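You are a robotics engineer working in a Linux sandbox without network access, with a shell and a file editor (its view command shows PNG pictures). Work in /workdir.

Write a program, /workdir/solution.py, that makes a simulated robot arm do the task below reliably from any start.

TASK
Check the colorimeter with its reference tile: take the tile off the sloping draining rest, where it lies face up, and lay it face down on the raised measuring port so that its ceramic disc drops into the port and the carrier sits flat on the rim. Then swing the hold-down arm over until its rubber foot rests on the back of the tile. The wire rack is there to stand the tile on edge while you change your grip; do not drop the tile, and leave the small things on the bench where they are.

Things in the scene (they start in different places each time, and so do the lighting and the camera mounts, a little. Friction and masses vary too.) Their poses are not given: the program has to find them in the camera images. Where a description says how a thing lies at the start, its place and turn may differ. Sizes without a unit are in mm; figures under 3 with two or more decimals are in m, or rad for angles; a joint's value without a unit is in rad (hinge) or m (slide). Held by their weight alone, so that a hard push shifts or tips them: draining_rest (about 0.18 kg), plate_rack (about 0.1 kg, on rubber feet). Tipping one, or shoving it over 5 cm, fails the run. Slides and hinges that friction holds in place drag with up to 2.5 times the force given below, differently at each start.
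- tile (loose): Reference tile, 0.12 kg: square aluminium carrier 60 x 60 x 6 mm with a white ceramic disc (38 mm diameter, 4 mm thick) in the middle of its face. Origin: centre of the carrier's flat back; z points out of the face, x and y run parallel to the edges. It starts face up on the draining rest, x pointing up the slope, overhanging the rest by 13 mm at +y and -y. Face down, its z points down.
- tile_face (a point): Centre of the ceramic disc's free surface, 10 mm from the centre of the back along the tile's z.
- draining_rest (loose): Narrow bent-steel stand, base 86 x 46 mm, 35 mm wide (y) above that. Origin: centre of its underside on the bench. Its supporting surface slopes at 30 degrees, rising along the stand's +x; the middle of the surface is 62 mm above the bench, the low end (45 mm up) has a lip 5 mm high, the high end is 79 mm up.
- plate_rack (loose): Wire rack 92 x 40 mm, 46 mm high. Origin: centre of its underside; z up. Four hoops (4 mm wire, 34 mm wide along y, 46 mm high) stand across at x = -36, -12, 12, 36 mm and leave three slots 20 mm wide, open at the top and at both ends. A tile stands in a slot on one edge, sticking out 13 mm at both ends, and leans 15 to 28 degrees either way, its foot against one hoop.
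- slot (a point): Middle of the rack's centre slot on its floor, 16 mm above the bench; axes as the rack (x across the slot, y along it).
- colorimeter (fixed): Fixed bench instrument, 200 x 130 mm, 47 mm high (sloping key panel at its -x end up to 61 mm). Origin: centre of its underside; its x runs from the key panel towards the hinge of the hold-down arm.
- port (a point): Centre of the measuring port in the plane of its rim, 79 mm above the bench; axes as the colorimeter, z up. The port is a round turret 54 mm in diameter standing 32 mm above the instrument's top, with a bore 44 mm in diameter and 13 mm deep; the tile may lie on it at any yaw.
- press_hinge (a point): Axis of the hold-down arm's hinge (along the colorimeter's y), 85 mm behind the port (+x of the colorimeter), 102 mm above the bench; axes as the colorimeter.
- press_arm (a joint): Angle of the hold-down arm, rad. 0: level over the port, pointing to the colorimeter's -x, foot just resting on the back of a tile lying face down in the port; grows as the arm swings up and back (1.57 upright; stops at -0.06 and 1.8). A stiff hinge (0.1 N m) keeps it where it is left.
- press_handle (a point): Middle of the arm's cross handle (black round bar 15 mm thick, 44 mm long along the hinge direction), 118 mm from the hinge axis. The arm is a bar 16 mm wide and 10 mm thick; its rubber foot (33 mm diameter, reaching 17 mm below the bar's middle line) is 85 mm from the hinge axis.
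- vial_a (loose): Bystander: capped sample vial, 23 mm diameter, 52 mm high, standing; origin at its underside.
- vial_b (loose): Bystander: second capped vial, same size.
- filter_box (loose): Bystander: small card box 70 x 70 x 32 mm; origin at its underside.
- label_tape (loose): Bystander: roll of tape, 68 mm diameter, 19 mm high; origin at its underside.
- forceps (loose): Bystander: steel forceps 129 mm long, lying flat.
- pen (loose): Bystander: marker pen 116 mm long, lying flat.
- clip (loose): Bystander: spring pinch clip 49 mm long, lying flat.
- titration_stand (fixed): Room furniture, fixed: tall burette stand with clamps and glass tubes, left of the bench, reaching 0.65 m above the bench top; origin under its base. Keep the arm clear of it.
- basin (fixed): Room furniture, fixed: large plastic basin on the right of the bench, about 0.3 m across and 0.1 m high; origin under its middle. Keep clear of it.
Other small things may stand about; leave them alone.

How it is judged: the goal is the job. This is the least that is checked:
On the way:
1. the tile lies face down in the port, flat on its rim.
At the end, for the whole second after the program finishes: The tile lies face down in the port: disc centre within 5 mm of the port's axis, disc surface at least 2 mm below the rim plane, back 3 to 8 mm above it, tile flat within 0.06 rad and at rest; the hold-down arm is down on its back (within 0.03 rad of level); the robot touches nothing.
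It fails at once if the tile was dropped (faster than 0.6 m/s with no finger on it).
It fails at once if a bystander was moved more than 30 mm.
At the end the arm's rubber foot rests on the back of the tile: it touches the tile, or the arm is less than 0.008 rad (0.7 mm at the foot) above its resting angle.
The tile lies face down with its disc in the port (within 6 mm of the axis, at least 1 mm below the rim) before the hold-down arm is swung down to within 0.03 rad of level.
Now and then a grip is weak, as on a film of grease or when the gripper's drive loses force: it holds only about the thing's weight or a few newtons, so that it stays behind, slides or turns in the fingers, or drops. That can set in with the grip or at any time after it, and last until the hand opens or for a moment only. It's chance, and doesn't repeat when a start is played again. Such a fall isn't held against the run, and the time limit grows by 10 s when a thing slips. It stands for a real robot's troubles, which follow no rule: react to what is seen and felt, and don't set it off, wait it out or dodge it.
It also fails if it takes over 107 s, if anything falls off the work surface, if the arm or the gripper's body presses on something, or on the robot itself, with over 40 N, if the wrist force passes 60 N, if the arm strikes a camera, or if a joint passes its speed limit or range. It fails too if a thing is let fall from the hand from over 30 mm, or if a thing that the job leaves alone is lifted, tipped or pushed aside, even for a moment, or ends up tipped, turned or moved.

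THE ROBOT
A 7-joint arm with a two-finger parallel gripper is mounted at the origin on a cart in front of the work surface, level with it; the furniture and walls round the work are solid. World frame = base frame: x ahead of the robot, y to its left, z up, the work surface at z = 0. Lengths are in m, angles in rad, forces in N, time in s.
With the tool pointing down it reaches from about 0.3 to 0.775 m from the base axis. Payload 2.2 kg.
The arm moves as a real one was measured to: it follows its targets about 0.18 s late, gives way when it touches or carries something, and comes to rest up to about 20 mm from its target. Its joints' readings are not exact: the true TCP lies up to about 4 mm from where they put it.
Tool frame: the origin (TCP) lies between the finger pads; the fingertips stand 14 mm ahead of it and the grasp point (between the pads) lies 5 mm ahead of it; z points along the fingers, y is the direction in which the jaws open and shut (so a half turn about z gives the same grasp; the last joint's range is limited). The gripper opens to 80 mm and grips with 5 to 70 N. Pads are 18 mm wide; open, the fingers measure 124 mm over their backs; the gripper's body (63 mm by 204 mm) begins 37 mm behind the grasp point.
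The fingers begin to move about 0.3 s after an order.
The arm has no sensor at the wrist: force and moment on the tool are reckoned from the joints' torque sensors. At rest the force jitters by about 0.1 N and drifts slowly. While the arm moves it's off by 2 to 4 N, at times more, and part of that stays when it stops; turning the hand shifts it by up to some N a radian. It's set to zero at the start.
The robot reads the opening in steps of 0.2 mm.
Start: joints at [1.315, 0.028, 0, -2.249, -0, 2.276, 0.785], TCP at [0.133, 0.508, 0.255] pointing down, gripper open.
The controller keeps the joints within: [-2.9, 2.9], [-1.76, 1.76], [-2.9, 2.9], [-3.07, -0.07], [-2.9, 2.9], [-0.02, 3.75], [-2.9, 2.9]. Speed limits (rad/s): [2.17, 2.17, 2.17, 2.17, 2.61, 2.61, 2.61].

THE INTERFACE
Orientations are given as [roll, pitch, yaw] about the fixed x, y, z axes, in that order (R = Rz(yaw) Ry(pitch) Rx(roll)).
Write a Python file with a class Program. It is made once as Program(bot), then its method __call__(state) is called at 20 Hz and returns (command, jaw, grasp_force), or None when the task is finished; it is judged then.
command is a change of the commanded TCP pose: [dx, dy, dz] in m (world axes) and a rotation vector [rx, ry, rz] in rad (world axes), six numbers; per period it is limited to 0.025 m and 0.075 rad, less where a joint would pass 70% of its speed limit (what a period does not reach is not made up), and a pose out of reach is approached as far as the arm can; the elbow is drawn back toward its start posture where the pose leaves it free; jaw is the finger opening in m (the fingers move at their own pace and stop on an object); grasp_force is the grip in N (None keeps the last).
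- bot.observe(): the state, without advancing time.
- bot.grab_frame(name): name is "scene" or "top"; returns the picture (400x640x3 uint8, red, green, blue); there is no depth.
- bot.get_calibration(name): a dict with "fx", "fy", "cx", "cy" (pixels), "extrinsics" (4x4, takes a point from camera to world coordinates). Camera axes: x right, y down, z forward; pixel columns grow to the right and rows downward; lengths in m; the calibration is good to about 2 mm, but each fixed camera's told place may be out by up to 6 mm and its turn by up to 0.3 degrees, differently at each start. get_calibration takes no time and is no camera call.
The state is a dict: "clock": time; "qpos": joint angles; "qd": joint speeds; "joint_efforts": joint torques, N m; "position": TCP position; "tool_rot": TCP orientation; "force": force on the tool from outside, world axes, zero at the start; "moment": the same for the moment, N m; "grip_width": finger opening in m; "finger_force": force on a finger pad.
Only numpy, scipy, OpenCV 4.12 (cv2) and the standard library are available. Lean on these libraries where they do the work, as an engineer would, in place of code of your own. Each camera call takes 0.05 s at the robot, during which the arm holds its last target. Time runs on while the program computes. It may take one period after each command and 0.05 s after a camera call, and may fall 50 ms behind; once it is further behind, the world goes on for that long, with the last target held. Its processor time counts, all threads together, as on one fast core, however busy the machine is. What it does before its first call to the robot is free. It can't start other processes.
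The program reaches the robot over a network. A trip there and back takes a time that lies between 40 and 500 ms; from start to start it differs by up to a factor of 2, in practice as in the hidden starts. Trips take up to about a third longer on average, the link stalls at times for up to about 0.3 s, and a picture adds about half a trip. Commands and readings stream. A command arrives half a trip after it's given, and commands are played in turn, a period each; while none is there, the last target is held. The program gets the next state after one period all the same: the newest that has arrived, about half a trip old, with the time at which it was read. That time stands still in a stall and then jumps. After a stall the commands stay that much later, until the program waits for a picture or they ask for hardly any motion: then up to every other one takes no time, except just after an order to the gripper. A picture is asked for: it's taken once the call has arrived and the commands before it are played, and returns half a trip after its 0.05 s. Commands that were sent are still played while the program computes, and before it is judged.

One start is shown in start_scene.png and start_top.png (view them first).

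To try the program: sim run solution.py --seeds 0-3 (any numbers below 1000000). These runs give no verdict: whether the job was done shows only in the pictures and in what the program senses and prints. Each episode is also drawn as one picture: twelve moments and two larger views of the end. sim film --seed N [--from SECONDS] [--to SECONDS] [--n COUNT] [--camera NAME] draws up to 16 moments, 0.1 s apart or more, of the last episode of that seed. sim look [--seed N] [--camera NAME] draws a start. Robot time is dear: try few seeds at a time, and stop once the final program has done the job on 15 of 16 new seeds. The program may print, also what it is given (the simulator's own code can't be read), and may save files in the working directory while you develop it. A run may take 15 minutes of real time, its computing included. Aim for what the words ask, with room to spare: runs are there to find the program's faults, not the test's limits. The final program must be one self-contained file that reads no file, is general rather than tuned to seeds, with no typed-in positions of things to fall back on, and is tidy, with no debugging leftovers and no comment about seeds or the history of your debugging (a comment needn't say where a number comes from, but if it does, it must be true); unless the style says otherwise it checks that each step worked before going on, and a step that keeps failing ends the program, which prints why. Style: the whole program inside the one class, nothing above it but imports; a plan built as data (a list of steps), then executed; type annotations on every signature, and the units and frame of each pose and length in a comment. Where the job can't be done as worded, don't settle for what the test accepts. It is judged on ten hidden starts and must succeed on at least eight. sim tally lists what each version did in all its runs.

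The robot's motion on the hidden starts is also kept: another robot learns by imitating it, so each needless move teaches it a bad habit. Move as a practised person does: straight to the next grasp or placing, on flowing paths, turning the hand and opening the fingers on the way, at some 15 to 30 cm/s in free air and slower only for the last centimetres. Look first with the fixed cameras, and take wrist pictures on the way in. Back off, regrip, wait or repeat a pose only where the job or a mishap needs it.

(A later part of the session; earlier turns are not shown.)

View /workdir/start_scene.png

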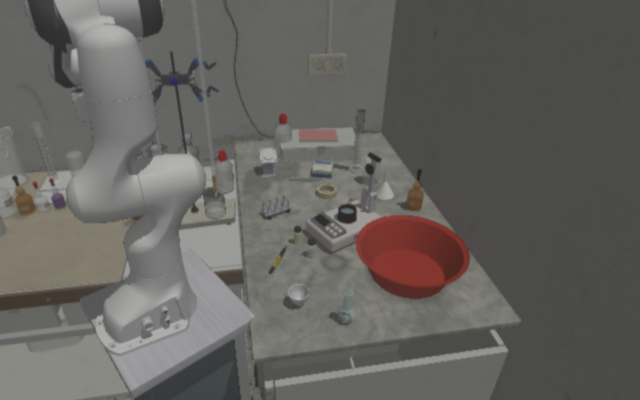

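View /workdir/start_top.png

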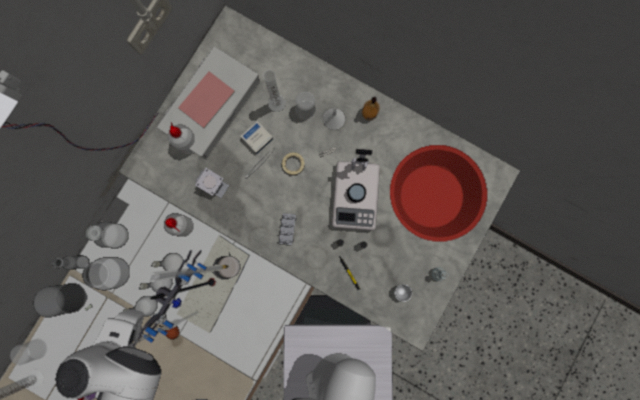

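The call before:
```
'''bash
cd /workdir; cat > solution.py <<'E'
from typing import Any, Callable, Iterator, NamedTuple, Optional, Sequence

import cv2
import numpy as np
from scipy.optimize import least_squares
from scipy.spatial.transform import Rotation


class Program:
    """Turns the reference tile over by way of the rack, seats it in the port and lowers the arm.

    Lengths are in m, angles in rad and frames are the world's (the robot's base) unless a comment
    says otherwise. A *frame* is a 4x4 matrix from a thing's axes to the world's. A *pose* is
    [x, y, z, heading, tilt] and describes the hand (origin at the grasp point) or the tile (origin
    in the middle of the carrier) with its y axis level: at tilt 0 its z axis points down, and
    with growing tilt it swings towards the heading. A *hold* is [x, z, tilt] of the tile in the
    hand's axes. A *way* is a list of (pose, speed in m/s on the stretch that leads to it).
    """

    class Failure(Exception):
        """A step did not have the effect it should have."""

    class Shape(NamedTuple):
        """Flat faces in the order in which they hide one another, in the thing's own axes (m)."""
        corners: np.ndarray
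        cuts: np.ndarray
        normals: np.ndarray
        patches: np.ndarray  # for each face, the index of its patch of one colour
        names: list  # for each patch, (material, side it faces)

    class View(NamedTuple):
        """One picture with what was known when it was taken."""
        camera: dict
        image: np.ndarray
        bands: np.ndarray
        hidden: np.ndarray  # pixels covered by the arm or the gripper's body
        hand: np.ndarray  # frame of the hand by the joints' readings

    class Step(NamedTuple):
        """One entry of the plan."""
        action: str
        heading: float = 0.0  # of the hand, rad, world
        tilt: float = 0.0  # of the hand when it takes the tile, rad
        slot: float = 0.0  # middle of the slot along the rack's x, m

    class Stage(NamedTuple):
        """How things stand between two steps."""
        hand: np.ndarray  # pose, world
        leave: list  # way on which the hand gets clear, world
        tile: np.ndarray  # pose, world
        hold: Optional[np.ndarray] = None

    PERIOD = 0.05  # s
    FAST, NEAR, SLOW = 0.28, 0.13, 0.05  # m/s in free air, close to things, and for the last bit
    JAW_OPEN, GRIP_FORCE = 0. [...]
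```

        # Corners of the gripper's body in the hand's axes, m.
        body = np.array([[sx * x, sy * 0.104, z, 1] for sx in (-1, 1) for sy in (-1, 1)
                         for x, z in ((0.022, -0.035), (0.03, -0.105))])
        outline = self._project(camera, (body @ frames[7].T)[:, :3])
        cv2.fillConvexPoly(hidden, cv2.convexHull(np.rint(outline).astype(np.int32)), 1)
        return self.View(camera, image, self._bands(image) * (1 - hidden[..., None]), hidden > 0, hand)

    def _survey(self) -> None:
        """Finds everything at the start, and brings the two cameras into agreement on it."""
        self.cameras = {name: dict(self.bot.get_calibration(name)) for name in ("top", "scene")}
        views = self._views()
        # Rows: shape, the part of it that shows from above, its height (m), half its extent (m).
        wanted = [("colorimeter", "colorimeter", 0.07, 0.11), ("rack", "rack", 0.018, 0.055),
                  ("loaded rest", "resting tile", 0.068, 0.045)]
        found: list = []
        for name, top_part, height, extent in wanted:
            taken = [(frame, 0.12 if index == 0 else 0.06) for index, (frame, _) in enumerate(found)]
            guess, shift = self._search(views, name, top_part, height, extent, taken)
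            found.append(self._refine(views, name, guess, shift))
        self.colorimeter, self.rack, self.rest = self._adjust_cameras(found, [w[2] for w in wanted])
        self.lever = self._find_lever(views)
        self.stand, self.basin = self._find_furniture(views[0])
        tile = self._pose(self.rest @ self._tile_on_rest(), self._yaw(self.rest))
        self.stage = self.Stage(self.aim, self._way_round_stand(), tile)

    def _search(self, views: list, name: str, top_part: str, height: float, extent: float,
                taken: list) -> tuple:
        """Rough frame of an upright thing, and by how many pixels the scene camera disagrees."""
        top, scene = views
        xs, ys = np.arange(0.28, 0.82, self.CELL), np.arange(-0.3, 0.52, self.CELL)
        grid = np.dstack([*np.meshgrid(xs, ys), np.full((len(ys), len(xs)), height)])
        pixels = self._project(top.camera, grid).astype(np.float32)
        chart = self._bands(cv2.remap(top.image, pixels, None, cv2.INTER_CUBIC))
        half = round(extent / self.CELL)
        overhead = {"extrinsics": self._upright([0, 0, 100], roll=np.pi), "cx": half, "cy": half,
                    "fx": 100 / self.CELL, "fy": -100 / self.CELL}
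        span, turns = (2 * np.pi, 1) if name == "colorimeter" else (np.pi, 4)
        yaws = np.arange(-span / 2, span / 2 - 0.01, np.pi / 20)
        scores = np.array([cv2.matchTemplate(chart, self._stencil(
            overhead, [(self.shapes[top_part], self._upright([0, 0, 0], yaw))],
            (0, 0, 2 * half + 1, 2 * half + 1)), cv2.TM_CCORR_NORMED) for yaw in yaws])
        places, best = grid[half:-half, half:-half] * [1, 1, 0], scores.max(0)
        for frame, radius in taken:
            best[np.linalg.norm(places - frame[:3, 3], axis=2) < radius] = -1
        candidates = []
        for _ in range(4):
            cell = np.unravel_index(best.argmax(), best.shape)
            for quarter in range(turns):
                index = scores[:, cell[0], cell[1]].argmax()
                frame = self._upright(places[cell], yaws[index] + quarter * np.pi / 2)
                above = scores[(index + 10 * quarter) % len(yaws)][cell]
                aside = self._match(scene, [(self.shapes[name], frame)], 5)
                candidates.append((above + aside.max(), frame, cv2.minMaxLoc(aside)[3]))
            best[np.linalg.norm(places - places[cell], axis=2) < 0.035] = -1
        score, frame, peak = max(candidates, key=lambda candidate: candidate[0])
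        if score < 0.5:
            raise self.Failure(f"the {name} cannot be found in the pictures")
        return frame, np.subtract(peak, 5)

    def _refine(self, views: list, name: str, guess: np.ndarray, shift: np.ndarray) -> tuple:
        """Frames of an upright thing that best fit the top and the scene picture, each by itself."""
        scene = views[1].camera
        depth = (guess[:3, 3] - scene["extrinsics"][:3, 3]) @ scene["extrinsics"][:3, 2]
        across = scene["extrinsics"][:3, :2]

        def frame(x: np.ndarray, view: "Program.View") -> np.ndarray:
            aside = across @ (x[3:] + shift * depth / scene["fx"]) * (view is views[1])
            return self._nudged(guess, np.r_[aside + [x[0], x[1], 0], 0, 0, x[2]])

        x, _ = self._fit(views, lambda x, view: [(self.shapes[name], frame(x, view))],
                         spread=[0.01, 0.01, 0.2, 0.01, 0.01], steps=[.001, .001, .03, .001, .001])
        return frame(x, views[0]), frame(x, views[1])

    def _adjust_cameras(self, found: list, heights: list) -> list:
        """Corrects the cameras, within their tolerance, so that both put things at one place."""
        cameras = list(self.cameras.values())
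        told = [np.array(camera["extrinsics"]) for camera in cameras]
        seen = [self._project(camera, np.array([frames[index][:3, 3] + [0, 0, height]
                                                for frames, height in zip(found, heights)]))
                for index, camera in enumerate(cameras)]
        tolerance = np.array([0.003] * 3 + [0.002] * 3)  # m and rad

        def errors(x: np.ndarray) -> np.ndarray:
            points = np.column_stack([x[12:].reshape(-1, 2), heights])
            for index, camera in enumerate(cameras):
                camera["extrinsics"] = self._nudged(told[index], x[6 * index:][:6] * tolerance)
            return np.r_[x[:12], np.ravel([self._project(camera, points) - pixels
                                           for camera, pixels in zip(cameras, seen)]) / 0.2]

        x = least_squares(errors, np.r_[np.zeros(12), np.ravel([top[:2, 3] for top, _ in found])]).x
        errors(x)
        return [self._upright([*place, 0], self._yaw(top))
                for place, (top, _) in zip(x[12:].reshape(-1, 2), found)]

    def _find_lever(self, views: list) -> float:
        """Angle (rad) of the hold-down arm."""
        def items(angle: float) -> list:
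            hinge = self._upright([self.HINGE_BACK, 0, self.HINGE_HEIGHT], pitch=angle)
            return [(self.shapes["lever"], self.colorimeter @ hinge)]

        rough = max(np.arange(-0.04, 1.83, 0.04),
                    key=lambda angle: sum(self._match(view, items(angle), 1).max() for view in views))
        x, _ = self._fit(views, lambda x, view: items(rough + x[0]), spread=[0.05], steps=[0.012])
        return float(rough + x[0])

    def _find_furniture(self, top: View) -> tuple:
        """Frames of the burette stand, by the blue pads of its clamp, and of the red basin."""
        red, green, blue = np.moveaxis(top.image.astype(float), 2, 0)
        pads = self._on_plane(top.camera, np.argwhere(blue > 1.5 * red + 15)[:, ::-1], 0.42)
        pads = pads[np.hypot(pads[:, 0], pads[:, 1]) < 0.53]
        pads = pads[np.arctan2(pads[:, 1], pads[:, 0]) > 0.6]
        if len(pads) < 20:
            raise self.Failure("the burette stand cannot be found in the pictures")
        along = np.linalg.svd(pads - pads.mean(0), full_matrices=False)[2][0]
        along *= np.sign(along[0] * pads[0, 1] - along[1] * pads[0, 0])
        spread = (pads - pads.mean(0)) @ along
        middle = pads.mean(0) + along * np.percentile(spread, [3, 97]).mean()
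        stand = self._upright([middle[0], middle[1], 0], np.arctan2(along[1], along[0]))
        outlines = cv2.findContours((red > 1.6 * green + 10).astype(np.uint8), cv2.RETR_EXTERNAL,
                                    cv2.CHAIN_APPROX_NONE)[0]
        centre = cv2.minEnclosingCircle(max(outlines, key=cv2.contourArea))[0]
        return stand, self._upright(self._on_plane(top.camera, np.array([centre]), 0.1)[0] * [1, 1, 0])

    def _look_at_hand(self) -> Iterator[np.ndarray]:
        """Measures where the fingers, and a tile between them, are among the things seen."""
        yield from self._hold_still(5)
        views = self._views()
        self._locate_hand(views)
        self._anchor()

    def _hand_items(self, view: View, bias: np.ndarray, hold: Optional[np.ndarray]) -> list:
        """The fingers and a held tile as the view should show them, the farthest first."""
        hand = self._nudged(view.hand, np.r_[bias, 0, 0, 0])
        half = self.state["grip_width"] / 2
        items = [(self.shapes["finger"], hand @ self._upright([0, side * half, 0], (1 - side) * np.pi / 2,
                                                              roll=-np.pi / 2)) for side in (-1, 1)]
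        if hold is not None:
            items.insert(1, (self.shapes["tile"],
                             hand @ self._upright([hold[0], 0, hold[1]], pitch=hold[2])))
        from_left = (view.camera["extrinsics"][:3, 3] - hand[:3, 3]) @ hand[:3, 1] > 0
        return items if from_left else items[::-1]

    def _locate_hand(self, views: list) -> None:
        """Updates the bias of the hand's reading, and the hold, from pictures."""
        hold = self.stage.hold
        cube = np.mgrid[-8:9, -8:9, -8:9].reshape(3, -1).T * self.bias_spread * 0.35
        score = -0.015 * ((cube / self.bias_spread) ** 2).sum(1)
        for view in views:
            point = view.hand[:3, 3] + self.bias
            shifts = self._project(view.camera, point + cube) - self._project(view.camera, point)
            scores = self._match(view, self._hand_items(view, self.bias, hold), 7)
            score += cv2.remap(scores, (shifts[None] + 7).astype(np.float32), None, cv2.INTER_LINEAR)[0]
        count = 3 if hold is None else 6
        x, _ = self._fit(views, lambda x, view: self._hand_items(
            view, self.bias + x[:3], None if hold is None else hold + x[3:]),
            spread=[*self.bias_spread, 0.0012, 0.0012, 0.04][:count], steps=([0.001] * 5 + [0.04])[:count],
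            start=np.r_[cube[score.argmax()], 0, 0, 0][:count])
        self.bias, self.bias_spread = self.bias + x[:3], np.full(3, 0.002)
        if hold is not None:
            self.stage = self.stage._replace(hold=hold + x[3:])

    # ------------------------------------------------------------------ models against pictures

    def _tile_on_rest(self) -> np.ndarray:
        """Frame of the tile in the draining rest's axes, lying against the lip."""
        return self._upright([0, 0, 0.062], pitch=-np.pi / 6) @ self._upright([-0.0022, 0, 0.003])

    def _make_shapes(self) -> dict:
        """What the things look like. Sizes here are in mm, in each thing's own axes."""
        solid, signs = self._solid, [(a, b) for a in (-1, 1) for b in (-1, 1)]

        def placed(faces: list, frame: np.ndarray) -> list:
            return [(material, face @ frame[:3, :3].T + frame[:3, 3]) for material, face in faces]

        tile = solid("carrier", (60, 60, 6), (0, 0, 0))
        for a, b in signs:
            tile += solid("black", (4.2, 4.2, 0), (24.3 * a, 24.3 * b, 3), 8)
        tile += solid("disc", (38, 38, 4), (0, 0, 5), 16)
        resting = placed(tile, self._tile_on_rest())
        rest = (solid("base", (86, 46, 3), (-1, 0, 1.5)) + solid("far end", (12, 46, 0), (36, 0, 3))
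                + solid("near end", (12, 46, 0), (-38, 0, 3)) + solid("leg", (3, 35, 74), (26, 0, 38))
                + solid("leg", (3, 35, 44), (-26, 0, 23))
                + placed(solid("slope", (68, 35, 3), (2.2, 0, -4.5)), self._tile_on_rest()))
        rack = [face for a, b in signs for face in solid("black", (15, 15, 5), (35 * a, 13.7 * b, 2.5), 8)]
        rack += solid("plate", (90, 38.3, 9), (0, 0, 9.5))
        for material, size, y, z in [("sill", (3.2, 33, 3.2), 0, 16.5), ("post", (3.2, 3.2, 28), 15, 30),
                                     ("post", (3.2, 3.2, 28), -15, 30), ("bar", (3.2, 33, 3.2), 0, 44)]:
            rack += [face for x in (36, 12, -12, -36) for face in solid(material, size, (x, y, z))]
        panel = solid("panel", (47.6, 111, 0), (0, 0, 0)) + solid("black", (23.6, 48.3, 0), (0, 25.5, 0))
        for x in (-9, 9):
            panel += [face for y in (-12, -28, -44) for face in solid("key", (11, 11, 0), (x, y, 1))]
        turret = solid("black", (52.5, 52.5, 32), (0, 0, 63), 24)
        outer, inner = turret[-1][1], solid("black", (44, 44, 0), (0, 0, 79), 24)[0][1]
        port = (solid("black", (55.5, 55.5, 3), (0, 0, 48.5), 24) + turret[-1:]
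                + solid("window", (44, 44, 0), (0, 0, 66.5), 24) + turret[:-2]
                + [("black rim", np.array([outer[i - 1], outer[i], inner[i], inner[i - 1]]))
                   for i in range(24)])
        lever = solid("black", (32, 32, 4), (-85, 0, -15), 12) + placed(
            solid("black", (14, 14, 43), (0, 0, 0), 10), self._upright([-0.118, 0, 0], roll=np.pi / 2))
        # A finger: origin in the middle of the pad's gripping face, z outward, y towards the wrist.
        finger = (solid("black", (17.5, 18, 7.5), (0, 0, 3.75)) + solid("finger", (18, 19, 5), (0, 0.5, 10))
                  + placed(solid("finger", (19, 26, 7), (0, 0, 0)),
                           self._upright([0, 0.021, 0.014], roll=0.42)))
        parts = {"tile": tile, "resting tile": resting, "loaded rest": rest + resting, "rack": rack,
                 "colorimeter": placed(panel, self._upright([-0.072, 0, 0.054], pitch=-0.23)) + port,
                 "port": port, "lever": lever, "finger": finger}
        return {name: self._shape(faces) for name, faces in parts.items()}

    @staticmethod
    def _solid(material: str, size: tuple, middle: tuple, sides: int = 4) -> list:
        """Faces (m) of a box, or with more sides of a cylinder along z, given in mm; top face last."""
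        angles = (np.arange(sides) + 0.5) * 2 * np.pi / sides
        scale = 0.5 ** 0.5 if sides == 4 else 0.5 / np.sinc(2 / sides) ** 0.5
        low, high = ((np.column_stack([scale * np.cos(angles), scale * np.sin(angles), np.full(sides, z)])
                      * size + middle) / 1000 for z in (-0.5, 0.5))
        walls = [np.array([low[i - 1], low[i], high[i], high[i - 1]]) for i in range(sides)]
        return [(material, face) for face in (walls + [low[::-1], high] if size[2] else [high])]

    def _shape(self, faces: list) -> Shape:
        normals = np.array([self._unit(np.cross(face[1] - face[0], face[2] - face[1]))
                            for _, face in faces])
        keys = [(material, 4 if material.startswith("black") else int(np.r_[n[:2], -n[:2], n[2], -n[2]].argmax()))
                for (material, _), n in zip(faces, normals)]
        names = sorted(set(keys))
        return self.Shape(np.vstack([face for _, face in faces]),
                          np.cumsum([0] + [len(face) for _, face in faces]), normals,
                          np.array([names.index(key) for key in keys]), names)

    @staticmethod
    def _project(camera: dict, points: np.ndarray) -> np.ndarray:
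        """Pixels of points (m, world)."""
        local = (points - camera["extrinsics"][:3, 3]) @ camera["extrinsics"][:3, :3]
        return local[..., :2] / local[..., 2:] * [camera["fx"], camera["fy"]] + [camera["cx"], camera["cy"]]

    @staticmethod
    def _on_plane(camera: dict, pixels: np.ndarray, height: float) -> np.ndarray:
        """Points (m, world) at a height (m) that show at some pixels."""
        rays = np.column_stack([(pixels - [camera["cx"], camera["cy"]]) / [camera["fx"], camera["fy"]],
                                np.ones(len(pixels))]) @ camera["extrinsics"][:3, :3].T
        eye = camera["extrinsics"][:3, 3]
        return eye + rays * (height - eye[2]) / rays[:, 2:]

    def _window(self, camera: dict, items: list, margin: int) -> tuple:
        """Left, top, width and height in pixels round some items, each a (shape, frame)."""
        pixels = np.vstack([self._project(camera, shape.corners @ frame[:3, :3].T + frame[:3, 3])
                            for shape, frame in items])
        low = np.clip(np.floor(pixels.min(0)) - margin, 8, [620, 380])
        high = np.clip(np.ceil(pixels.max(0)) + margin, low + 8, [632, 392])
        return tuple(int(value) for value in (*low, *(high - low)))

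    def _draw(self, camera: dict, items: list, window: tuple, colours: np.ndarray) -> np.ndarray:
        """Sharp, enlarged drawing of items, with one row of four channel values for each patch."""
        canvas = np.zeros((window[3] * self.SUBPIXELS, window[2] * self.SUBPIXELS, 4), np.uint8)
        colours, first = colours.tolist(), 0
        for shape, frame in items:
            eye = (camera["extrinsics"][:3, 3] - frame[:3, 3]) @ frame[:3, :3]
            pixels = self._project(camera, shape.corners @ frame[:3, :3].T + frame[:3, 3])
            fine = np.rint(((pixels - window[:2] + 0.5) * self.SUBPIXELS - 0.5) * 16).astype(np.int32)
            facing = np.flatnonzero(((eye - shape.corners[shape.cuts[:-1]]) * shape.normals).sum(1) > 0)
            for face in facing if eye[2] > 0 else facing[::-1]:
                cv2.fillConvexPoly(canvas, fine[shape.cuts[face]:shape.cuts[face + 1]],
                                   colours[first + shape.patches[face]], cv2.LINE_8, 4)
            first += len(shape.names)
        return canvas

    def _render(self, camera: dict, items: list, window: tuple, colours: np.ndarray) -> tuple:
        """Items in some colours as the camera would show them, and the share of background left."""
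        sharp = self._draw(camera, items, window, np.c_[colours.clip(0, 255), np.full(len(colours), 255)])
        small = cv2.resize(sharp.astype(np.float32), window[2:], interpolation=cv2.INTER_AREA)
        soft = cv2.GaussianBlur(small, (5, 5), self.BLUR)
        return soft[..., :3], 1 - soft[..., 3:] / 255

    @staticmethod
    def _bands(image: np.ndarray) -> np.ndarray:
        """Fine detail of brightness, and blueness against the surroundings, which marks metal."""
        image = image.astype(np.float32)
        grey, blue = image.mean(2), image @ np.float32([-0.6, -0.4, 1])
        return np.dstack([np.tanh((grey - cv2.GaussianBlur(grey, (0, 0), 2)) / 15),
                          0.9 * np.tanh((cv2.GaussianBlur(blue, (0, 0), 0.7)
                                         - cv2.GaussianBlur(blue, (0, 0), 5)) / 6)])

    def _stencil(self, camera: dict, items: list, window: tuple) -> np.ndarray:
        """The bands of items in their rough colours, their sides in shade."""
        looks = [(*self.PAINT[material], 0 if side == 4 else -50)
                 for shape, _ in items for material, side in shape.names]
        colours = 120 + np.array(looks) @ [[1, 1, 1], [-1, 0, 1], [1, 1, 1]]
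        picture, background = self._render(camera, items, window, colours)
        return self._bands(picture + 120 * background)

    def _match(self, view: View, items: list, reach: int) -> np.ndarray:
        """How like some items the picture is (up to 1), for each shift of up to so many pixels."""
        left, top, width, height = window = self._window(view.camera, items, 3)
        shown = ~view.hidden[top:top + height, left:left + width, None]
        part = view.bands[top - reach:top + height + reach, left - reach:left + width + reach]
        scores = cv2.matchTemplate(part, self._stencil(view.camera, items, window) * shown,
                                   cv2.TM_CCORR_NORMED)
        return scores * np.float32(shown.mean() ** 0.5)

    def _fit(self, views: list, model: Callable, spread: Sequence[float], steps: Sequence[float],
             start: Optional[np.ndarray] = None) -> tuple:
        """Parameters with which model(parameters, view) best explains the pictures.

        They are expected within their spread of zero, and a step changes the pictures just
        noticeably. Also returns how uncertain each parameter remains.
        """
        x = np.zeros(len(spread)) if start is None else start
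        prior = np.diag(1 / np.square(spread))
        for _ in range(8):
            curvature, slope = map(sum, zip(*(self._compare(view, model, x, steps) for view in views)))
            change = np.linalg.solve(curvature + prior, slope - prior @ x)
            size = abs(change / steps).max()
            x = x + change * min(1.3, 3 / (size + 1e-9))
            if size < 0.15:
                break
        return x, np.sqrt(np.diag(np.linalg.inv(curvature + prior)))

    def _compare(self, view: View, model: Callable, x: np.ndarray, steps: Sequence[float]) -> tuple:
        """Gauss-Newton terms of one picture; the patches' colours and the background are free."""
        items, count = model(x, view), len(x)
        left, top, width, height = window = self._window(view.camera, items, 5)
        dark = np.array([name.startswith("black") for shape, _ in items for name, _ in shape.names])
        labels = self._draw(view.camera, items, window, np.outer(np.arange(len(dark)) + 1, np.ones(4)))
        rows, columns = np.indices(labels.shape[:2]) // self.SUBPIXELS
        cover = np.bincount(((rows * width + columns) * (len(dark) + 1) + labels[..., 0]).ravel(),
                            minlength=height * width * (len(dark) + 1)).reshape(height, width, -1)
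        cover = cv2.GaussianBlur(cover / self.SUBPIXELS ** 2, (5, 5), self.BLUR)
        used = cv2.dilate(np.uint8(cover[..., 0] < 0.5), cv2.getStructuringElement(cv2.MORPH_ELLIPSE, (7, 7)))
        used = (used > 0) & ~view.hidden[top:top + height, left:left + width]
        if used.sum() < 20:
            return np.zeros((count, count)), np.zeros(count)
        seen = view.image[top:top + height, left:left + width][used].astype(float)
        # The background is a smooth sheet with a knot every five pixels.
        down, across = (np.maximum(0, 1 - abs(index[:, None] - np.arange(0, size + 4, 5)) / 5)
                        for index, size in zip(np.nonzero(used), (height, width)))
        sheet = (down[:, :, None] * across[:, None, :]).reshape(len(seen), -1)
        eyes = [np.eye(hats.shape[1]) for hats in (down, across)]
        bends = np.vstack([np.kron(np.diff(eyes[0], axis=0), eyes[1]),
                           np.kron(eyes[0], np.diff(eyes[1], axis=0))])
        basis = np.c_[cover[used][:, 1:], sheet * cover[used][:, :1]]
        firmness = np.r_[np.where(dark, 1.0, 0.03), np.full(sheet.shape[1], 1e-4)]
        usual = np.tile(seen.mean(0), (len(firmness), 1))
        usual[:len(dark)][dark] = 30
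        penalty = np.diag(firmness)
        penalty[len(dark):, len(dark):] += 0.3 * bends.T @ bends
        weights = np.ones((len(seen), 1))
        for _ in range(3):
            normal = basis.T @ (basis * weights) + penalty
            colours = np.linalg.solve(normal, basis.T @ (seen * weights) + firmness[:, None] * usual)
            errors = (seen - basis @ colours) @ self.MIX
            weights = 1 / (1 + (errors ** 2).mean(1, keepdims=True) / self.NOISE ** 2)
        backdrop = sheet @ colours[len(dark):]

        def picture(parameters: np.ndarray) -> np.ndarray:
            drawn, share = self._render(view.camera, model(parameters, view), window, colours[:len(dark)])
            return (drawn[used] + backdrop * share[used]) @ self.MIX

        rates = np.stack([(picture(x + step) - picture(x - step)) / (2 * step.sum())
                          for step in np.diag(steps)], -1)
        weighted = rates * weights[..., None]
        shared = basis.T @ weighted.reshape(len(seen), -1)
        curvature = (weighted.reshape(-1, count).T @ rates.reshape(-1, count)
                     - shared.reshape(-1, count).T @ np.linalg.solve(normal, shared).reshape(-1, count))
        # Neighbouring pixels and the three colours err together, so the evidence counts for less.
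        worth = 1 / (8 * self.NOISE ** 2)
        return worth * curvature, worth * weighted.reshape(-1, count).T @ errors.ravel()
E
cat > off.py <<'E'
from common import *; import solution, time, sys
from multiprocessing import Pool
class Bot:
    def __init__(s,d): s.d=d;s.t=0
    def get_calibration(s,n): return s.d[n+'_cal']
    def grab_frame(s,n): s.t+=.3; return s.d[n][0]
    def observe(s): return dict(s.d['st'],clock=s.t)
def job(s):
    P=solution.Program(Bot(load(s)));t=time.process_time();P._survey();t1=time.process_time()
    ex=P._extend;log=[]
    try: plan=P._plan()
    except P.Failure as e: plan=[]
    t2=time.process_time()
    f=lambda T:(T[:2,3].round(3).tolist(),round(P._yaw(T),2))
    o='%d rest %s rack %s col %s lever %.2f stand %s basin %s  t %.2f %.2f\n'%(s,f(P.rest),f(P.rack),f(P.colorimeter),P.lever,f(P.stand),f(P.basin)[0],t1-t,t2-t1)
    st=P.stage;q=P.joints
    for step in plan:
        a,b,af=P._ways(step,st);path=P._timed(st.hand,st.leave+a+b);Q=[]
        for T in P._frame(path): q=P._follow(q,T);Q.append(q)
        Q=np.array(Q);room=P._clearance(P._frames(Q),step.action!='swing');play=np.minimum(Q-P.LOW,P.HIGH-Q).min(0);k=np.unravel_index(room.argmin(),room.shape)
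        o+='     %s hd %.2f tilt %.0f slot %.0f | %.1fs room %.0f (ob %d at %d%%) play %.2f (j%d) vmax %.2f q %s\n'%(step.action,step.heading,np.degrees(af.hand[4]),step.slot*1e3,len(path)*.05,room.min()*1e3,k[1],100*k[0]/len(Q),play.min(),play.argmin()+1,abs(np.diff(Q,axis=0)).max()*20,q.round(1));st=af
    return o
if __name__=='__main__':
    cv2.setNumThreads(1)
    for o in Pool(4).map(job,eval(sys.argv[1])): print(o,end='')
E
export OMP_NUM_THREADS=1 OPENBLAS_NUM_THREADS=1; python3 off.py 'range(24)'
```

```text
0 rest ([0.55, 0.284], 0.2) rack ([0.409, 0.191], 0.21) col ([0.591, 0.035], 0.02) lever 1.49 stand ([0.262, 0.359], -0.56) basin [0.534, -0.28]  t 1.99 0.98
     take hd 0.20 tilt -15 slot 0 | 4.7s room 1 (ob 7 at 6%) play 0.14 (j4) vmax 1.27 q [ 0.5  0.7 -0.1 -1.7  0.1  2.1  1. ]
     stand hd 3.35 tilt 57 slot 24 | 4.7s room -10 (ob 7 at 29%) play 0.74 (j7) vmax 1.71 q [ 0.2  0.9  0.2 -1.6  0.   1.5 -2.2]
     take hd 3.35 tilt -22 slot 0 | 3.3s room -6 (ob 1 at 7%) play 0.31 (j6) vmax 3.08 q [ 0.9  0.5 -0.5 -2.6 -0.5  3.4 -1.6]
     lay hd 0.34 tilt 51 slot 0 | 4.6s room 15 (ob 12 at 54%) play 0.32 (j6) vmax 2.14 q [ 0.3  0.5 -0.2 -2.2  2.6  2.7 -1.9]
     swing hd 3.17 tilt 0 slot 0 | 5.6s room 23 (ob 5 at 0%) play 0.35 (j5) vmax 2.20 q [ 0.1  0.4  0.  -2.2 -0.   2.6 -2.3]
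1 rest ([0.517, 0.375], 0.47) rack ([0.452, 0.137], 0.81) col ([0.559, -0.061], -0.07) lever 1.65 stand ([0.265, 0.359], -0.56) basin [0.536, -0.285]  t 1.95 0.30
2 rest ([0.519, 0.3], 0.37) rack ([0.508, 0.186], -0.49) col ([0.551, 0.041], 0.08) lever 1.75 stand ([0.262, 0.363], -0.55) basin [0.535, -0.281]  t 2.44 2.65
     take hd 3.51 tilt 43 slot 0 | 6.7s room -0 (ob 7 at 4%) play 0.13 (j4) vmax 1.80 q [ 0.5  1.   0.  -1.1  0.   1.4 -2.2]
     stand hd 2.65 tilt -29 slot 24 | 3.1s room 3 (ob 1 at 0%) play 0.49 (j4) vmax 1.60 q [ 1.1  0.7 -0.7 -2.3 -0.4  3.1 -0.9]
     take hd 2.65 tilt 22 slot 0 | 2.7s room 5 (ob 1 at 3%) play 0.61 (j6) vmax 1.63 q [ 0.2  0.6  0.  -1.9  0.3  2.2 -1.8]
     lay hd 1.96 tilt -51 slot 0 | 3.5s room 19 (ob 4 at 0%) play 0.75 (j4) vmax 1.67 q [ 0.8  0.6 -0.6 -2.2 -1.   2.4  0.1]
     swing hd 0.08 tilt 0 slot 0 | 4.9s room 23 (ob 5 at 0%) play 0.74 (j4) vmax 1.19 q [ 0.2  0.3 -0.1 -2.3  0.1  2.6  0.7]
3 rest ([0.549, 0.254], 0.41) rack ([0.492, 0.07], -0.15) col ([0.59, -0.046], 0.2) lever 1.54 stand ([0.261, 0.356], -0.55) basin [0.535, -0.287]  t 2.00 2.33
     take hd 0.41 tilt -38 slot 0 | 4.7s room 3 (ob 7 at 6%) play 0.13 (j4) vmax 2.39 q [ 0.5  1.  -0.  -1.2  0.   1.5  0.8]
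     stand hd -0.15 tilt 34 slot 24 | 3.1s room 4 (ob 1 at 0%) play 0.10 (j6) vmax 1.44 q [ 0.7  0.6 -0.4 -2.6  0.1  3.7  1.2]
     take hd -0.15 tilt -22 slot 0 | 2.8s room 18 (ob 4 at 98%) play 0.10 (j6) vmax 1.35 q [ 0.2  0.6 -0.1 -2.   0.2  2.2  0.9]
     lay hd -0.74 tilt 51 slot 0 | 3.5s room 18 (ob 4 at 0%) play 0.33 (j6) vmax 1.95 q [ 1.1  1.1 -1.  -2.4  0.   3.4  2.1]
     swing hd 0.20 tilt 0 slot 0 | 4.2s room 21 (ob 8 at 4%) play 0.33 (j6) vmax 3.16 q [-0.1  0.4 -0.  -2.2  0.   2.6  0.5]
4 rest ([0.631, 0.271], -0.23) rack ([0.53, 0.17], -0.33) col ([0.53, 0.005], -0.01) lever 1.74 stand ([0.259, 0.357], -0.56) basin [0.527, -0.282]  t 2.11 2.39
     take hd 2.91 tilt 28 slot 0 | 6.1s room 1 (ob 7 at 4%) play 0.13 (j4) vmax 1.86 q [ 0.3  1.1  0.1 -1.   0.2  1.7 -1.8]
     stand hd -0.33 tilt -44 slot -24 | 4.7s room 8 (ob 1 at 0%) play 0.40 (j4) vmax 1.39 q [ 0.2  0.8 -0.  -1.6  0.4  1.7  1.1]
     take hd -0.33 tilt 22 slot 0 | 3.1s room 6 (ob 1 at 6%) play 0.62 (j6) vmax 1.71 q [ 0.8  0.5 -0.5 -2.4 -0.6  3.1  2.1]
     lay hd 2.82 tilt -51 slot 0 | 4.7s room 17 (ob 12 at 40%) play 0.34 (j5) vmax 2.44 q [ 0.   0.4  0.  -2.4 -2.6  2.6  0.5]
     swing hd -0.01 tilt 0 slot 0 | 5.8s room 23 (ob 5 at 0%) play 0.35 (j5) vmax 2.18 q [ 0.   0.2 -0.  -2.4  0.   2.6  0.8]
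5 rest ([0.492, 0.337], 0.28) rack ([0.475, 0.209], 0.31) col ([0.464, 0.036], 0.16) lever 1.56 stand ([0.261, 0.355], -0.55) basin [0.532, -0.285]  t 1.95 0.52
6 rest ([0.502, 0.362], 0.04) rack ([0.459, 0.197], -0.2) col ([0.608, 0.069], 0.14) lever 1.48 stand ([0.261, 0.358], -0.55) basin [0.538, -0.285]  t 2.23 1.67
     take hd 3.18 tilt 43 slot 0 | 6.3s room 2 (ob 7 at 4%) play 0.14 (j4) vmax 1.89 q [ 0.4  1.   0.1 -1.2  0.2  1.5 -1.9]
     stand hd 2.94 tilt -29 slot 24 | 3.1s room -20 (ob 7 at 43%) play 0.37 (j6) vmax 1.41 q [ 1.2  0.7 -0.8 -2.5 -0.4  3.4 -1.1]
     take hd 2.94 tilt 22 slot 0 | 2.7s room 17 (ob 7 at 42%) play 0.38 (j6) vmax 2.10 q [ 0.3  0.5  0.  -2.1  0.2  2.3 -2. ]
     lay hd 2.02 tilt -51 slot 0 | 3.5s room 20 (ob 5 at 98%) play 0.77 (j4) vmax 1.72 q [ 0.9  0.7 -0.7 -2.  -0.8  2.5 -0.1]
     swing hd 0.14 tilt 0 slot 0 | 4.7s room 23 (ob 5 at 0%) play 0.75 (j4) vmax 1.31 q [ 0.2  0.4 -0.1 -2.1  0.1  2.5  0.7]
7 rest ([0.474, 0.236], 0.42) rack ([0.493, 0.158], 0.47) col ([0.555, 0.02], 0.06) lever 1.75 stand ([0.26, 0.356], -0.55) basin [0.538, -0.284]  t 1.89 2.57
     take hd 3.56 tilt 48 slot 0 | 6.7s room 2 (ob 1 at 99%) play 0.13 (j4) vmax 1.91 q [ 0.5  0.9 -0.  -1.5  0.   1.5 -2.3]
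     stand hd 0.47 tilt -24 slot -24 | 4.6s room -7 (ob 1 at 98%) play 0.57 (j7) vmax 1.71 q [ 0.5  0.5 -0.2 -2.1  0.   2.2  0.6]
     take hd 0.47 tilt 22 slot 0 | 2.6s room -5 (ob 1 at 0%) play 0.35 (j6) vmax 2.41 q [-0.   0.5  0.3 -2.6  0.3  3.4  0.3]
     lay hd 2.26 tilt -51 slot 0 | 3.5s room 8 (ob 1 at 0%) play 0.35 (j6) vmax 1.79 q [ 0.3  0.5 -0.2 -2.3 -1.6  2.5  0.2]
     swing hd 0.06 tilt 0 slot 0 | 5.2s room 23 (ob 5 at 0%) play 0.74 (j4) vmax 1.52 q [ 0.1  0.3 -0.1 -2.3  0.   2.6  0.7]
8 rest ([0.602, 0.301], 0.66) rack ([0.442, 0.143], -0.18) col ([0.514, -0.008], 0.01) lever 1.53 stand ([0.263, 0.356], -0.55) basin [0.537, -0.287]  t 1.94 1.71
     take hd 3.80 tilt 28 slot 0 | 6.9s room 3 (ob 7 at 4%) play 0.04 (j4) vmax 1.53 q [ 0.5  1.1 -0.  -1.  -0.1  1.6 -2.5]
     stand hd -0.18 tilt -44 slot 24 | 5.4s room 4 (ob 7 at 50%) play 0.36 (j4) vmax 1.36 q [ 0.3  0.7 -0.1 -1.8  0.3  1.8  1. ]
     take hd -0.18 tilt 22 slot 0 | 3.1s room 13 (ob 5 at 8%) play 0.42 (j6) vmax 2.67 q [ 0.9  0.5 -0.7 -2.5 -0.6  3.3  2. ]
     lay hd 2.84 tilt -51 slot 0 | 4.6s room 5 (ob 12 at 40%) play 0.26 (j5) vmax 2.97 q [-0.   0.3  0.  -2.4 -2.6  2.6  0.5]
     swing hd 0.01 tilt 0 slot 0 | 5.6s room 23 (ob 5 at 0%) play 0.27 (j5) vmax 2.21 q [-0.   0.2 -0.  -2.5  0.   2.7  0.8]
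9 rest ([0.485, 0.185], 0.77) rack ([0.606, 0.193], 0.26) col ([0.463, -0.024], 0.14) lever 1.55 stand ([0.265, 0.362], -0.55) basin [0.538, -0.282]  t 2.27 2.38
     take hd 3.91 tilt 33 slot 0 | 7.0s room 1 (ob 7 at 4%) play 0.15 (j4) vmax 1.57 q [ 0.5  0.6 -0.1 -1.9 -0.2  1.9 -2.6]
     stand hd 3.40 tilt -39 slot 0 | 3.1s room 6 (ob 1 at 0%) play 0.14 (j6) vmax 1.13 q [ 0.4  0.7 -0.  -2.2  0.1  3.6 -2.4]
     take hd 3.40 tilt 22 slot 0 | 3.0s room 15 (ob 1 at 0%) play 0.14 (j6) vmax 1.38 q [ 0.3  0.9 -0.  -1.5  0.   1.9 -2.3]
     lay hd 2.02 tilt -51 slot 0 | 3.5s room -2 (ob 12 at 39%) play 0.47 (j4) vmax 2.88 q [ 1.4  0.9 -1.2 -2.6 -0.7  3.  -0.1]
     swing hd 0.14 tilt 0 slot 0 | 4.8s room 23 (ob 5 at 0%) play 0.44 (j4) vmax 1.18 q [ 0.4  0.1 -0.4 -2.6  0.1  2.7  0.5]
10 rest ([0.599, 0.242], -0.1) rack ([0.445, 0.193], 0.86) col ([0.593, -0.031], 0.19) lever 1.50 stand ([0.262, 0.357], -0.55) basin [0.536, -0.283]  t 1.85 1.65
     take hd -0.10 tilt -33 slot 0 | 4.7s room 3 (ob 7 at 6%) play 0.14 (j4) vmax 2.27 q [ 0.3  1.   0.  -1.2  0.2  1.6  1.1]
     stand hd 0.86 tilt 39 slot 24 | 3.1s room 6 (ob 1 at 0%) play 0.05 (j6) vmax 2.73 q [-0.4  0.7  0.7 -2.6 -0.1  3.7  0.1]
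     take hd 0.86 tilt -28 slot 0 | 3.1s room -12 (ob 7 at 55%) play 0.05 (j6) vmax 1.22 q [ 0.4  0.6  0.1 -2.  -0.2  2.1  0.6]
     lay hd -1.07 tilt 45 slot 0 | 3.6s room -11 (ob 7 at 15%) play 0.45 (j7) vmax 2.11 q [ 1.1  0.9 -1.  -2.2 -0.2  3.   2.4]
     swing hd 0.19 tilt 0 slot 0 | 4.2s room 25 (ob 5 at 0%) play 0.45 (j7) vmax 2.68 q [ 0.   0.4 -0.1 -2.2  0.   2.6  0.5]
11 rest ([0.45, 0.16], -0.46) rack ([0.568, 0.116], -0.12) col ([0.611, -0.026], 0.14) lever 1.66 stand ([0.255, 0.355], -0.55) basin [0.526, -0.286]  t 2.13 2.47
     take hd -0.46 tilt -38 slot 0 | 4.5s room 0 (ob 7 at 7%) play 0.12 (j4) vmax 1.03 q [ 0.3  0.5 -0.1 -2.   0.5  2.   1.1]
     stand hd -0.12 tilt 34 slot 0 | 3.1s room 4 (ob 1 at 0%) play 0.24 (j6) vmax 1.05 q [ 0.8  0.7 -0.5 -2.4 -0.1  3.5  1.4]
     take hd -0.12 tilt -28 slot 0 | 3.0s room 15 (ob 4 at 0%) play 0.24 (j6) vmax 1.27 q [ 0.1  0.8  0.  -1.7  0.1  1.9  1. ]
     lay hd -0.80 tilt 45 slot 0 | 3.5s room 18 (ob 5 at 0%) play 0.52 (j6) vmax 1.63 q [ 1.   0.9 -1.  -2.3 -0.3  3.2  2.3]
     swing hd 0.14 tilt 0 slot 0 | 4.1s room 25 (ob 5 at 0%) play 0.52 (j6) vmax 2.68 q [-0.   0.4 -0.  -2.1  0.   2.5  0.6]
12 rest ([0.47, 0.216], 0.24) rack ([0.58, 0.206], -0.1) col ([0.593, -0.062], 0.02) lever 1.59 stand ([0.262, 0.358], -0.55) basin [0.534, -0.283]  t 2.02 2.52
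     take hd 0.24 tilt -33 slot 0 | 4.4s room 2 (ob 7 at 6%) play 0.14 (j4) vmax 1.50 q [ 0.5  0.6 -0.1 -1.8  0.1  1.9  0.9]
     stand hd -0.10 tilt 39 slot 24 | 3.1s room 6 (ob 1 at 0%) play 0.30 (j6) vmax 1.03 q [ 1.   0.8 -0.6 -2.2  0.   3.4  1.6]
     take hd -0.10 tilt -28 slot 0 | 3.1s room 18 (ob 8 at 0%) play 0.31 (j6) vmax 1.31 q [ 0.2  0.9  0.  -1.4  0.1  1.8  1.1]
     lay hd -0.92 tilt 45 slot 0 | 3.5s room 21 (ob 5 at 98%) play 0.43 (j7) vmax 1.59 q [ 1.   0.9 -1.  -2.3 -0.4  3.2  2.4]
     swing hd 0.02 tilt 0 slot 0 | 4.0s room 25 (ob 5 at 0%) play 0.50 (j7) vmax 2.83 q [-0.1  0.4 -0.1 -2.2  0.   2.6  0.6]
13 rest ([0.645, 0.251], -0.29) rack ([0.563, 0.167], -0.33) col ([0.598, -0.069], 0.01) lever 1.61 stand ([0.263, 0.359], -0.56) basin [0.537, -0.284]  t 1.98 1.80
     take hd 2.85 tilt 28 slot 0 | 6.0s room 1 (ob 7 at 5%) play 0.12 (j4) vmax 1.99 q [ 0.2  1.1  0.1 -1.   0.2  1.7 -1.8]
     stand hd 2.81 tilt -44 slot -24 | 3.1s room 6 (ob 8 at 95%) play 0.28 (j6) vmax 2.00 q [ 1.4  1.  -1.  -2.4 -0.3  3.5 -0.9]
     take hd 2.81 tilt 22 slot 0 | 3.1s room 7 (ob 8 at 0%) play 0.29 (j6) vmax 1.79 q [ 0.2  0.6  0.  -1.9  0.2  2.2 -1.9]
     lay hd 1.89 tilt -51 slot 0 | 3.5s room 9 (ob 1 at 0%) play 0.80 (j4) vmax 1.62 q [ 0.8  0.8 -0.8 -2.1 -0.9  2.6 -0.1]
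     swing hd 0.01 tilt 0 slot 0 | 4.8s room 23 (ob 5 at 0%) play 0.72 (j4) vmax 1.33 q [ 0.   0.4 -0.1 -2.2  0.1  2.5  0.6]
14 rest ([0.495, 0.192], 0.35) rack ([0.571, 0.109], 0.21) col ([0.597, -0.021], 0.04) lever 1.53 stand ([0.258, 0.363], -0.55) basin [0.533, -0.278]  t 2.02 2.32
     take hd 0.35 tilt -48 slot 0 | 4.7s room -1 (ob 7 at 6%) play 0.14 (j4) vmax 1.78 q [ 0.4  0.9 -0.1 -1.5  0.   1.5  0.8]
     stand hd 0.21 tilt 24 slot 24 | 3.1s room 2 (ob 1 at 0%) play 0.49 (j6) vmax 1.13 q [ 0.2  0.6  0.  -2.2  0.1  3.3  0.7]
     take hd 0.21 tilt -22 slot 0 | 2.6s room 5 (ob 1 at 0%) play 0.49 (j6) vmax 1.37 q [ 0.2  0.8 -0.  -1.6  0.   2.   0.8]
     lay hd -0.59 tilt 51 slot 0 | 3.5s room 11 (ob 12 at 24%) play 0.19 (j6) vmax 1.73 q [ 1.   1.  -0.9 -2.4  0.3  3.6  1.6]
     swing hd 0.04 tilt 0 slot 0 | 4.1s room 23 (ob 5 at 0%) play 0.19 (j6) vmax 1.69 q [ 0.1  0.4 -0.1 -2.2  0.1  2.6  0.7]
15 rest ([0.584, 0.209], -0.38) rack ([0.452, 0.142], 0.34) col ([0.503, -0.0], 0.17) lever 1.58 stand ([0.261, 0.357], -0.56) basin [0.535, -0.286]  t 1.85 2.33
     take hd 2.76 tilt 28 slot 0 | 6.0s room 2 (ob 7 at 5%) play 0.14 (j4) vmax 1.77 q [ 0.2  0.8  0.1 -1.5  0.2  1.9 -1.8]
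     stand hd 0.34 tilt -44 slot 0 | 4.0s room 8 (ob 1 at 0%) play 0.84 (j4) vmax 1.68 q [ 0.4  0.7 -0.1 -1.8  0.1  1.7  0.7]
     take hd 0.34 tilt 22 slot 0 | 3.1s room 18 (ob 3 at 0%) play 0.30 (j6) vmax 1.30 q [ 0.2  0.4  0.1 -2.6  0.1  3.4  0.6]
     lay hd 2.69 tilt -51 slot 0 | 4.0s room 7 (ob 12 at 37%) play 0.30 (j6) vmax 2.30 q [ 0.   0.3  0.1 -2.5 -2.4  2.5  0.5]
     swing hd 0.17 tilt 0 slot 0 | 5.4s room 23 (ob 5 at 0%) play 0.49 (j4) vmax 2.06 q [ 0.   0.2 -0.  -2.5  0.   2.7  0.6]
16 rest ([0.517, 0.168], 0.2) rack ([0.405, 0.112], 0.58) col ([0.575, -0.022], 0.21) lever 1.65 stand ([0.26, 0.356], -0.55) basin [0.534, -0.288]  t 1.96 3.32
     take hd 0.20 tilt -28 slot 0 | 4.4s room 3 (ob 7 at 8%) play 0.13 (j4) vmax 1.59 q [ 0.4  0.6 -0.1 -1.8  0.1  2.   0.8]
     stand hd 0.58 tilt 44 slot -24 | 3.1s room 8 (ob 1 at 0%) play 0.24 (j5) vmax 8.97 q [ 0.2  0.2  0.  -2.7  2.7  2.6 -2.2]
     take hd 0.58 tilt -38 slot 0 | 3.4s room 22 (ob 4 at 98%) play 0.24 (j5) vmax 6.80 q [ 0.4  0.5 -0.1 -2.3 -0.1  2.1  0.6]
     lay hd -0.42 tilt 35 slot 0 | 3.5s room 22 (ob 4 at 0%) play 0.29 (j6) vmax 1.35 q [ 0.6  0.6 -0.6 -2.4  0.1  3.5  1.3]
     swing hd 0.21 tilt 0 slot 0 | 3.9s room 28 (ob 5 at 0%) play 0.30 (j6) vmax 1.70 q [ 0.1  0.3 -0.1 -2.2  0.1  2.6  0.5]
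17 rest ([0.528, 0.297], 0.31) rack ([0.469, 0.159], 0.22) col ([0.574, -0.033], -0.13) lever 1.62 stand ([0.259, 0.36], -0.55) basin [0.533, -0.282]  t 1.81 2.41
     take hd 0.31 tilt -43 slot 0 | 4.7s room 1 (ob 7 at 6%) play 0.06 (j4) vmax 2.92 q [ 0.5  1.1  0.  -1.1  0.1  1.4  0.9]
     stand hd 0.22 tilt 29 slot 0 | 3.1s room 3 (ob 1 at 0%) play 0.13 (j6) vmax 1.59 q [ 0.5  0.5 -0.2 -2.6 -0.   3.6  1. ]
     take hd 0.22 tilt -28 slot 0 | 2.9s room 17 (ob 1 at 84%) play 0.14 (j6) vmax 1.43 q [ 0.3  0.6 -0.  -2.   0.1  2.1  0.8]
     lay hd -0.76 tilt 45 slot 0 | 3.5s room 19 (ob 1 at 0%) play 0.39 (j6) vmax 2.08 q [ 1.1  0.9 -1.  -2.4 -0.1  3.4  2.1]
     swing hd -0.13 tilt 0 slot 0 | 4.1s room 25 (ob 5 at 0%) play 0.40 (j6) vmax 1.97 q [ 0.1  0.3 -0.1 -2.3  0.1  2.6  0.8]
18 rest ([0.586, 0.3], 0.1) rack ([0.619, 0.163], 0.43) col ([0.582, -0.043], -0.13) lever 1.67 stand ([0.265, 0.356], -0.55) basin [0.538, -0.284]  t 2.04 1.47
     take hd 3.25 tilt 28 slot 0 | 6.4s room 4 (ob 7 at 4%) play 0.14 (j4) vmax 1.57 q [ 0.4  1.   0.1 -1.2  0.1  1.7 -2.1]
     stand hd 3.57 tilt -44 slot 0 | 3.1s room 8 (ob 1 at 0%) play 0.05 (j6) vmax 1.29 q [-0.1  0.8  0.3 -2.2 -0.1  3.7 -2.6]
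     take hd 3.57 tilt 22 slot 0 | 3.1s room 17 (ob 1 at 98%) play 0.05 (j6) vmax 1.36 q [ 0.3  0.9  0.  -1.4 -0.1  1.9 -2.5]
     lay hd 1.75 tilt -51 slot 0 | 3.5s room 17 (ob 1 at 0%) play 0.41 (j7) vmax 2.08 q [ 1.   0.9 -0.9 -2.1 -0.5  2.6 -0.3]
     swing hd -0.13 tilt 0 slot 0 | 4.8s room 23 (ob 5 at 0%) play 0.79 (j4) vmax 1.28 q [ 0.1  0.4 -0.2 -2.2  0.1  2.6  0.8]
19 rest ([0.519, 0.383], 0.46) rack ([0.519, 0.108], 0.04) col ([0.561, -0.04], 0.08) lever 1.58 stand ([0.259, 0.36], -0.55) basin [0.534, -0.28]  t 1.89 1.17
     take hd 3.60 tilt 33 slot 0 | 6.7s room -6 (ob 7 at 99%) play 0.13 (j4) vmax 1.69 q [ 0.6  1.   0.1 -1.1  0.   1.6 -2.2]
     stand hd 0.04 tilt -39 slot -24 | 5.0s room -9 (ob 7 at 11%) play 0.43 (j4) vmax 1.35 q [ 0.3  0.7 -0.2 -1.8  0.2  1.8  0.8]
     take hd 0.04 tilt 22 slot 0 | 3.0s room 18 (ob 4 at 98%) play 0.38 (j6) vmax 1.22 q [ 0.5  0.5 -0.2 -2.5 -0.1  3.4  1.1]
     lay hd 2.59 tilt -51 slot 0 | 4.2s room 12 (ob 12 at 42%) play 0.38 (j6) vmax 2.36 q [ 0.   0.4 -0.1 -2.3 -2.3  2.6  0.4]
     swing hd 0.08 tilt 0 slot 0 | 5.4s room 23 (ob 5 at 0%) play 0.61 (j5) vmax 2.07 q [-0.1  0.3 -0.  -2.3  0.   2.6  0.6]
20 rest ([0.574, 0.21], 0.21) rack ([0.407, 0.162], 0.27) col ([0.538, -0.05], 0.15) lever 1.71 stand ([0.26, 0.354], -0.56) basin [0.536, -0.29]  t 2.09 1.55
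     take hd 3.35 tilt 38 slot 0 | 6.5s room 4 (ob 1 at 99%) play 0.13 (j4) vmax 1.82 q [ 0.3  1.   0.  -1.2  0.   1.5 -2.3]
     stand hd 0.27 tilt -34 slot 0 | 4.5s room 4 (ob 1 at 0%) play 0.55 (j4) vmax 1.71 q [ 0.5  0.5 -0.1 -2.1  0.1  2.   0.8]
     take hd 0.27 tilt 22 slot 0 | 2.8s room 18 (ob 7 at 28%) play 0.23 (j6) vmax 4.24 q [ 0.7  0.4 -0.4 -2.7 -0.3  3.5  1.2]
     lay hd 2.04 tilt -51 slot 0 | 3.5s room 20 (ob 5 at 98%) play 0.23 (j6) vmax 6.21 q [ 0.2  0.4 -0.1 -2.3 -1.6  2.4  0.2]
     swing hd 0.15 tilt 0 slot 0 | 4.9s room 23 (ob 5 at 0%) play 0.70 (j4) vmax 1.47 q [-0.1  0.3 -0.  -2.4  0.   2.6  0.5]
21 rest ([0.47, 0.239], -0.29) rack ([0.595, 0.241], -0.12) col ([0.504, -0.013], 0.11) lever 1.52 stand ([0.264, 0.364], -0.56) basin [0.54, -0.281]  t 2.10 2.51
     take hd 2.85 tilt 38 slot 0 | 6.1s room -0 (ob 7 at 4%) play 0.15 (j4) vmax 1.96 q [ 0.3  0.6  0.  -1.8  0.4  1.9 -2. ]
     stand hd 3.03 tilt -34 slot 24 | 3.1s room 4 (ob 1 at 0%) play 0.49 (j6) vmax 0.89 q [ 0.9  0.8 -0.6 -2.1 -0.2  3.3 -1.4]
     take hd 3.03 tilt 22 slot 0 | 2.8s room 27 (ob 2 at 0%) play 0.49 (j6) vmax 1.30 q [ 0.3  0.9  0.1 -1.4  0.1  1.9 -2. ]
     lay hd 1.99 tilt -51 slot 0 | 3.5s room 20 (ob 5 at 98%) play 0.65 (j4) vmax 2.12 q [ 1.   0.6 -0.8 -2.4 -1.2  2.6  0.2]
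     swing hd 0.11 tilt 0 slot 0 | 4.7s room 23 (ob 5 at 0%) play 0.57 (j4) vmax 1.34 q [ 0.2  0.2 -0.2 -2.5  0.1  2.7  0.6]
22 rest ([0.503, 0.166], -0.01) rack ([0.392, 0.184], 0.16) col ([0.576, -0.032], 0.14) lever 1.58 stand ([0.258, 0.356], -0.56) basin [0.531, -0.287]  t 1.80 2.52
     take hd 3.13 tilt 28 slot 0 | 6.2s room 2 (ob 7 at 5%) play 0.13 (j4) vmax 1.69 q [ 0.3  0.6 -0.  -1.9  0.2  2.  -2.2]
     stand hd 3.30 tilt -44 slot -24 | 3.1s room 8 (ob 1 at 0%) play 0.20 (j5) vmax 7.37 q [ 0.4  0.3  0.  -2.7 -2.7  2.6  0.6]
     take hd 3.30 tilt 22 slot 0 | 3.1s room 9 (ob 7 at 63%) play 0.20 (j5) vmax 7.02 q [ 0.3  0.3  0.1 -2.4  0.1  2.4 -2.2]
     lay hd 2.02 tilt -51 slot 0 | 3.5s room 17 (ob 9 at 14%) play 0.45 (j4) vmax 2.76 q [ 0.5  0.6 -0.5 -2.2 -1.3  2.5  0.1]
     swing hd 0.14 tilt 0 slot 0 | 4.8s room 23 (ob 5 at 0%) play 0.83 (j4) vmax 1.40 q [ 0.   0.3 -0.1 -2.2  0.1  2.6  0.5]
23 rest ([0.502, 0.2], -0.03) rack ([0.61, 0.188], 0.16) col ([0.449, 0.047], -0.01) lever 1.62 stand ([0.263, 0.356], -0.56) basin [0.533, -0.285]  t 2.05 2.24
```

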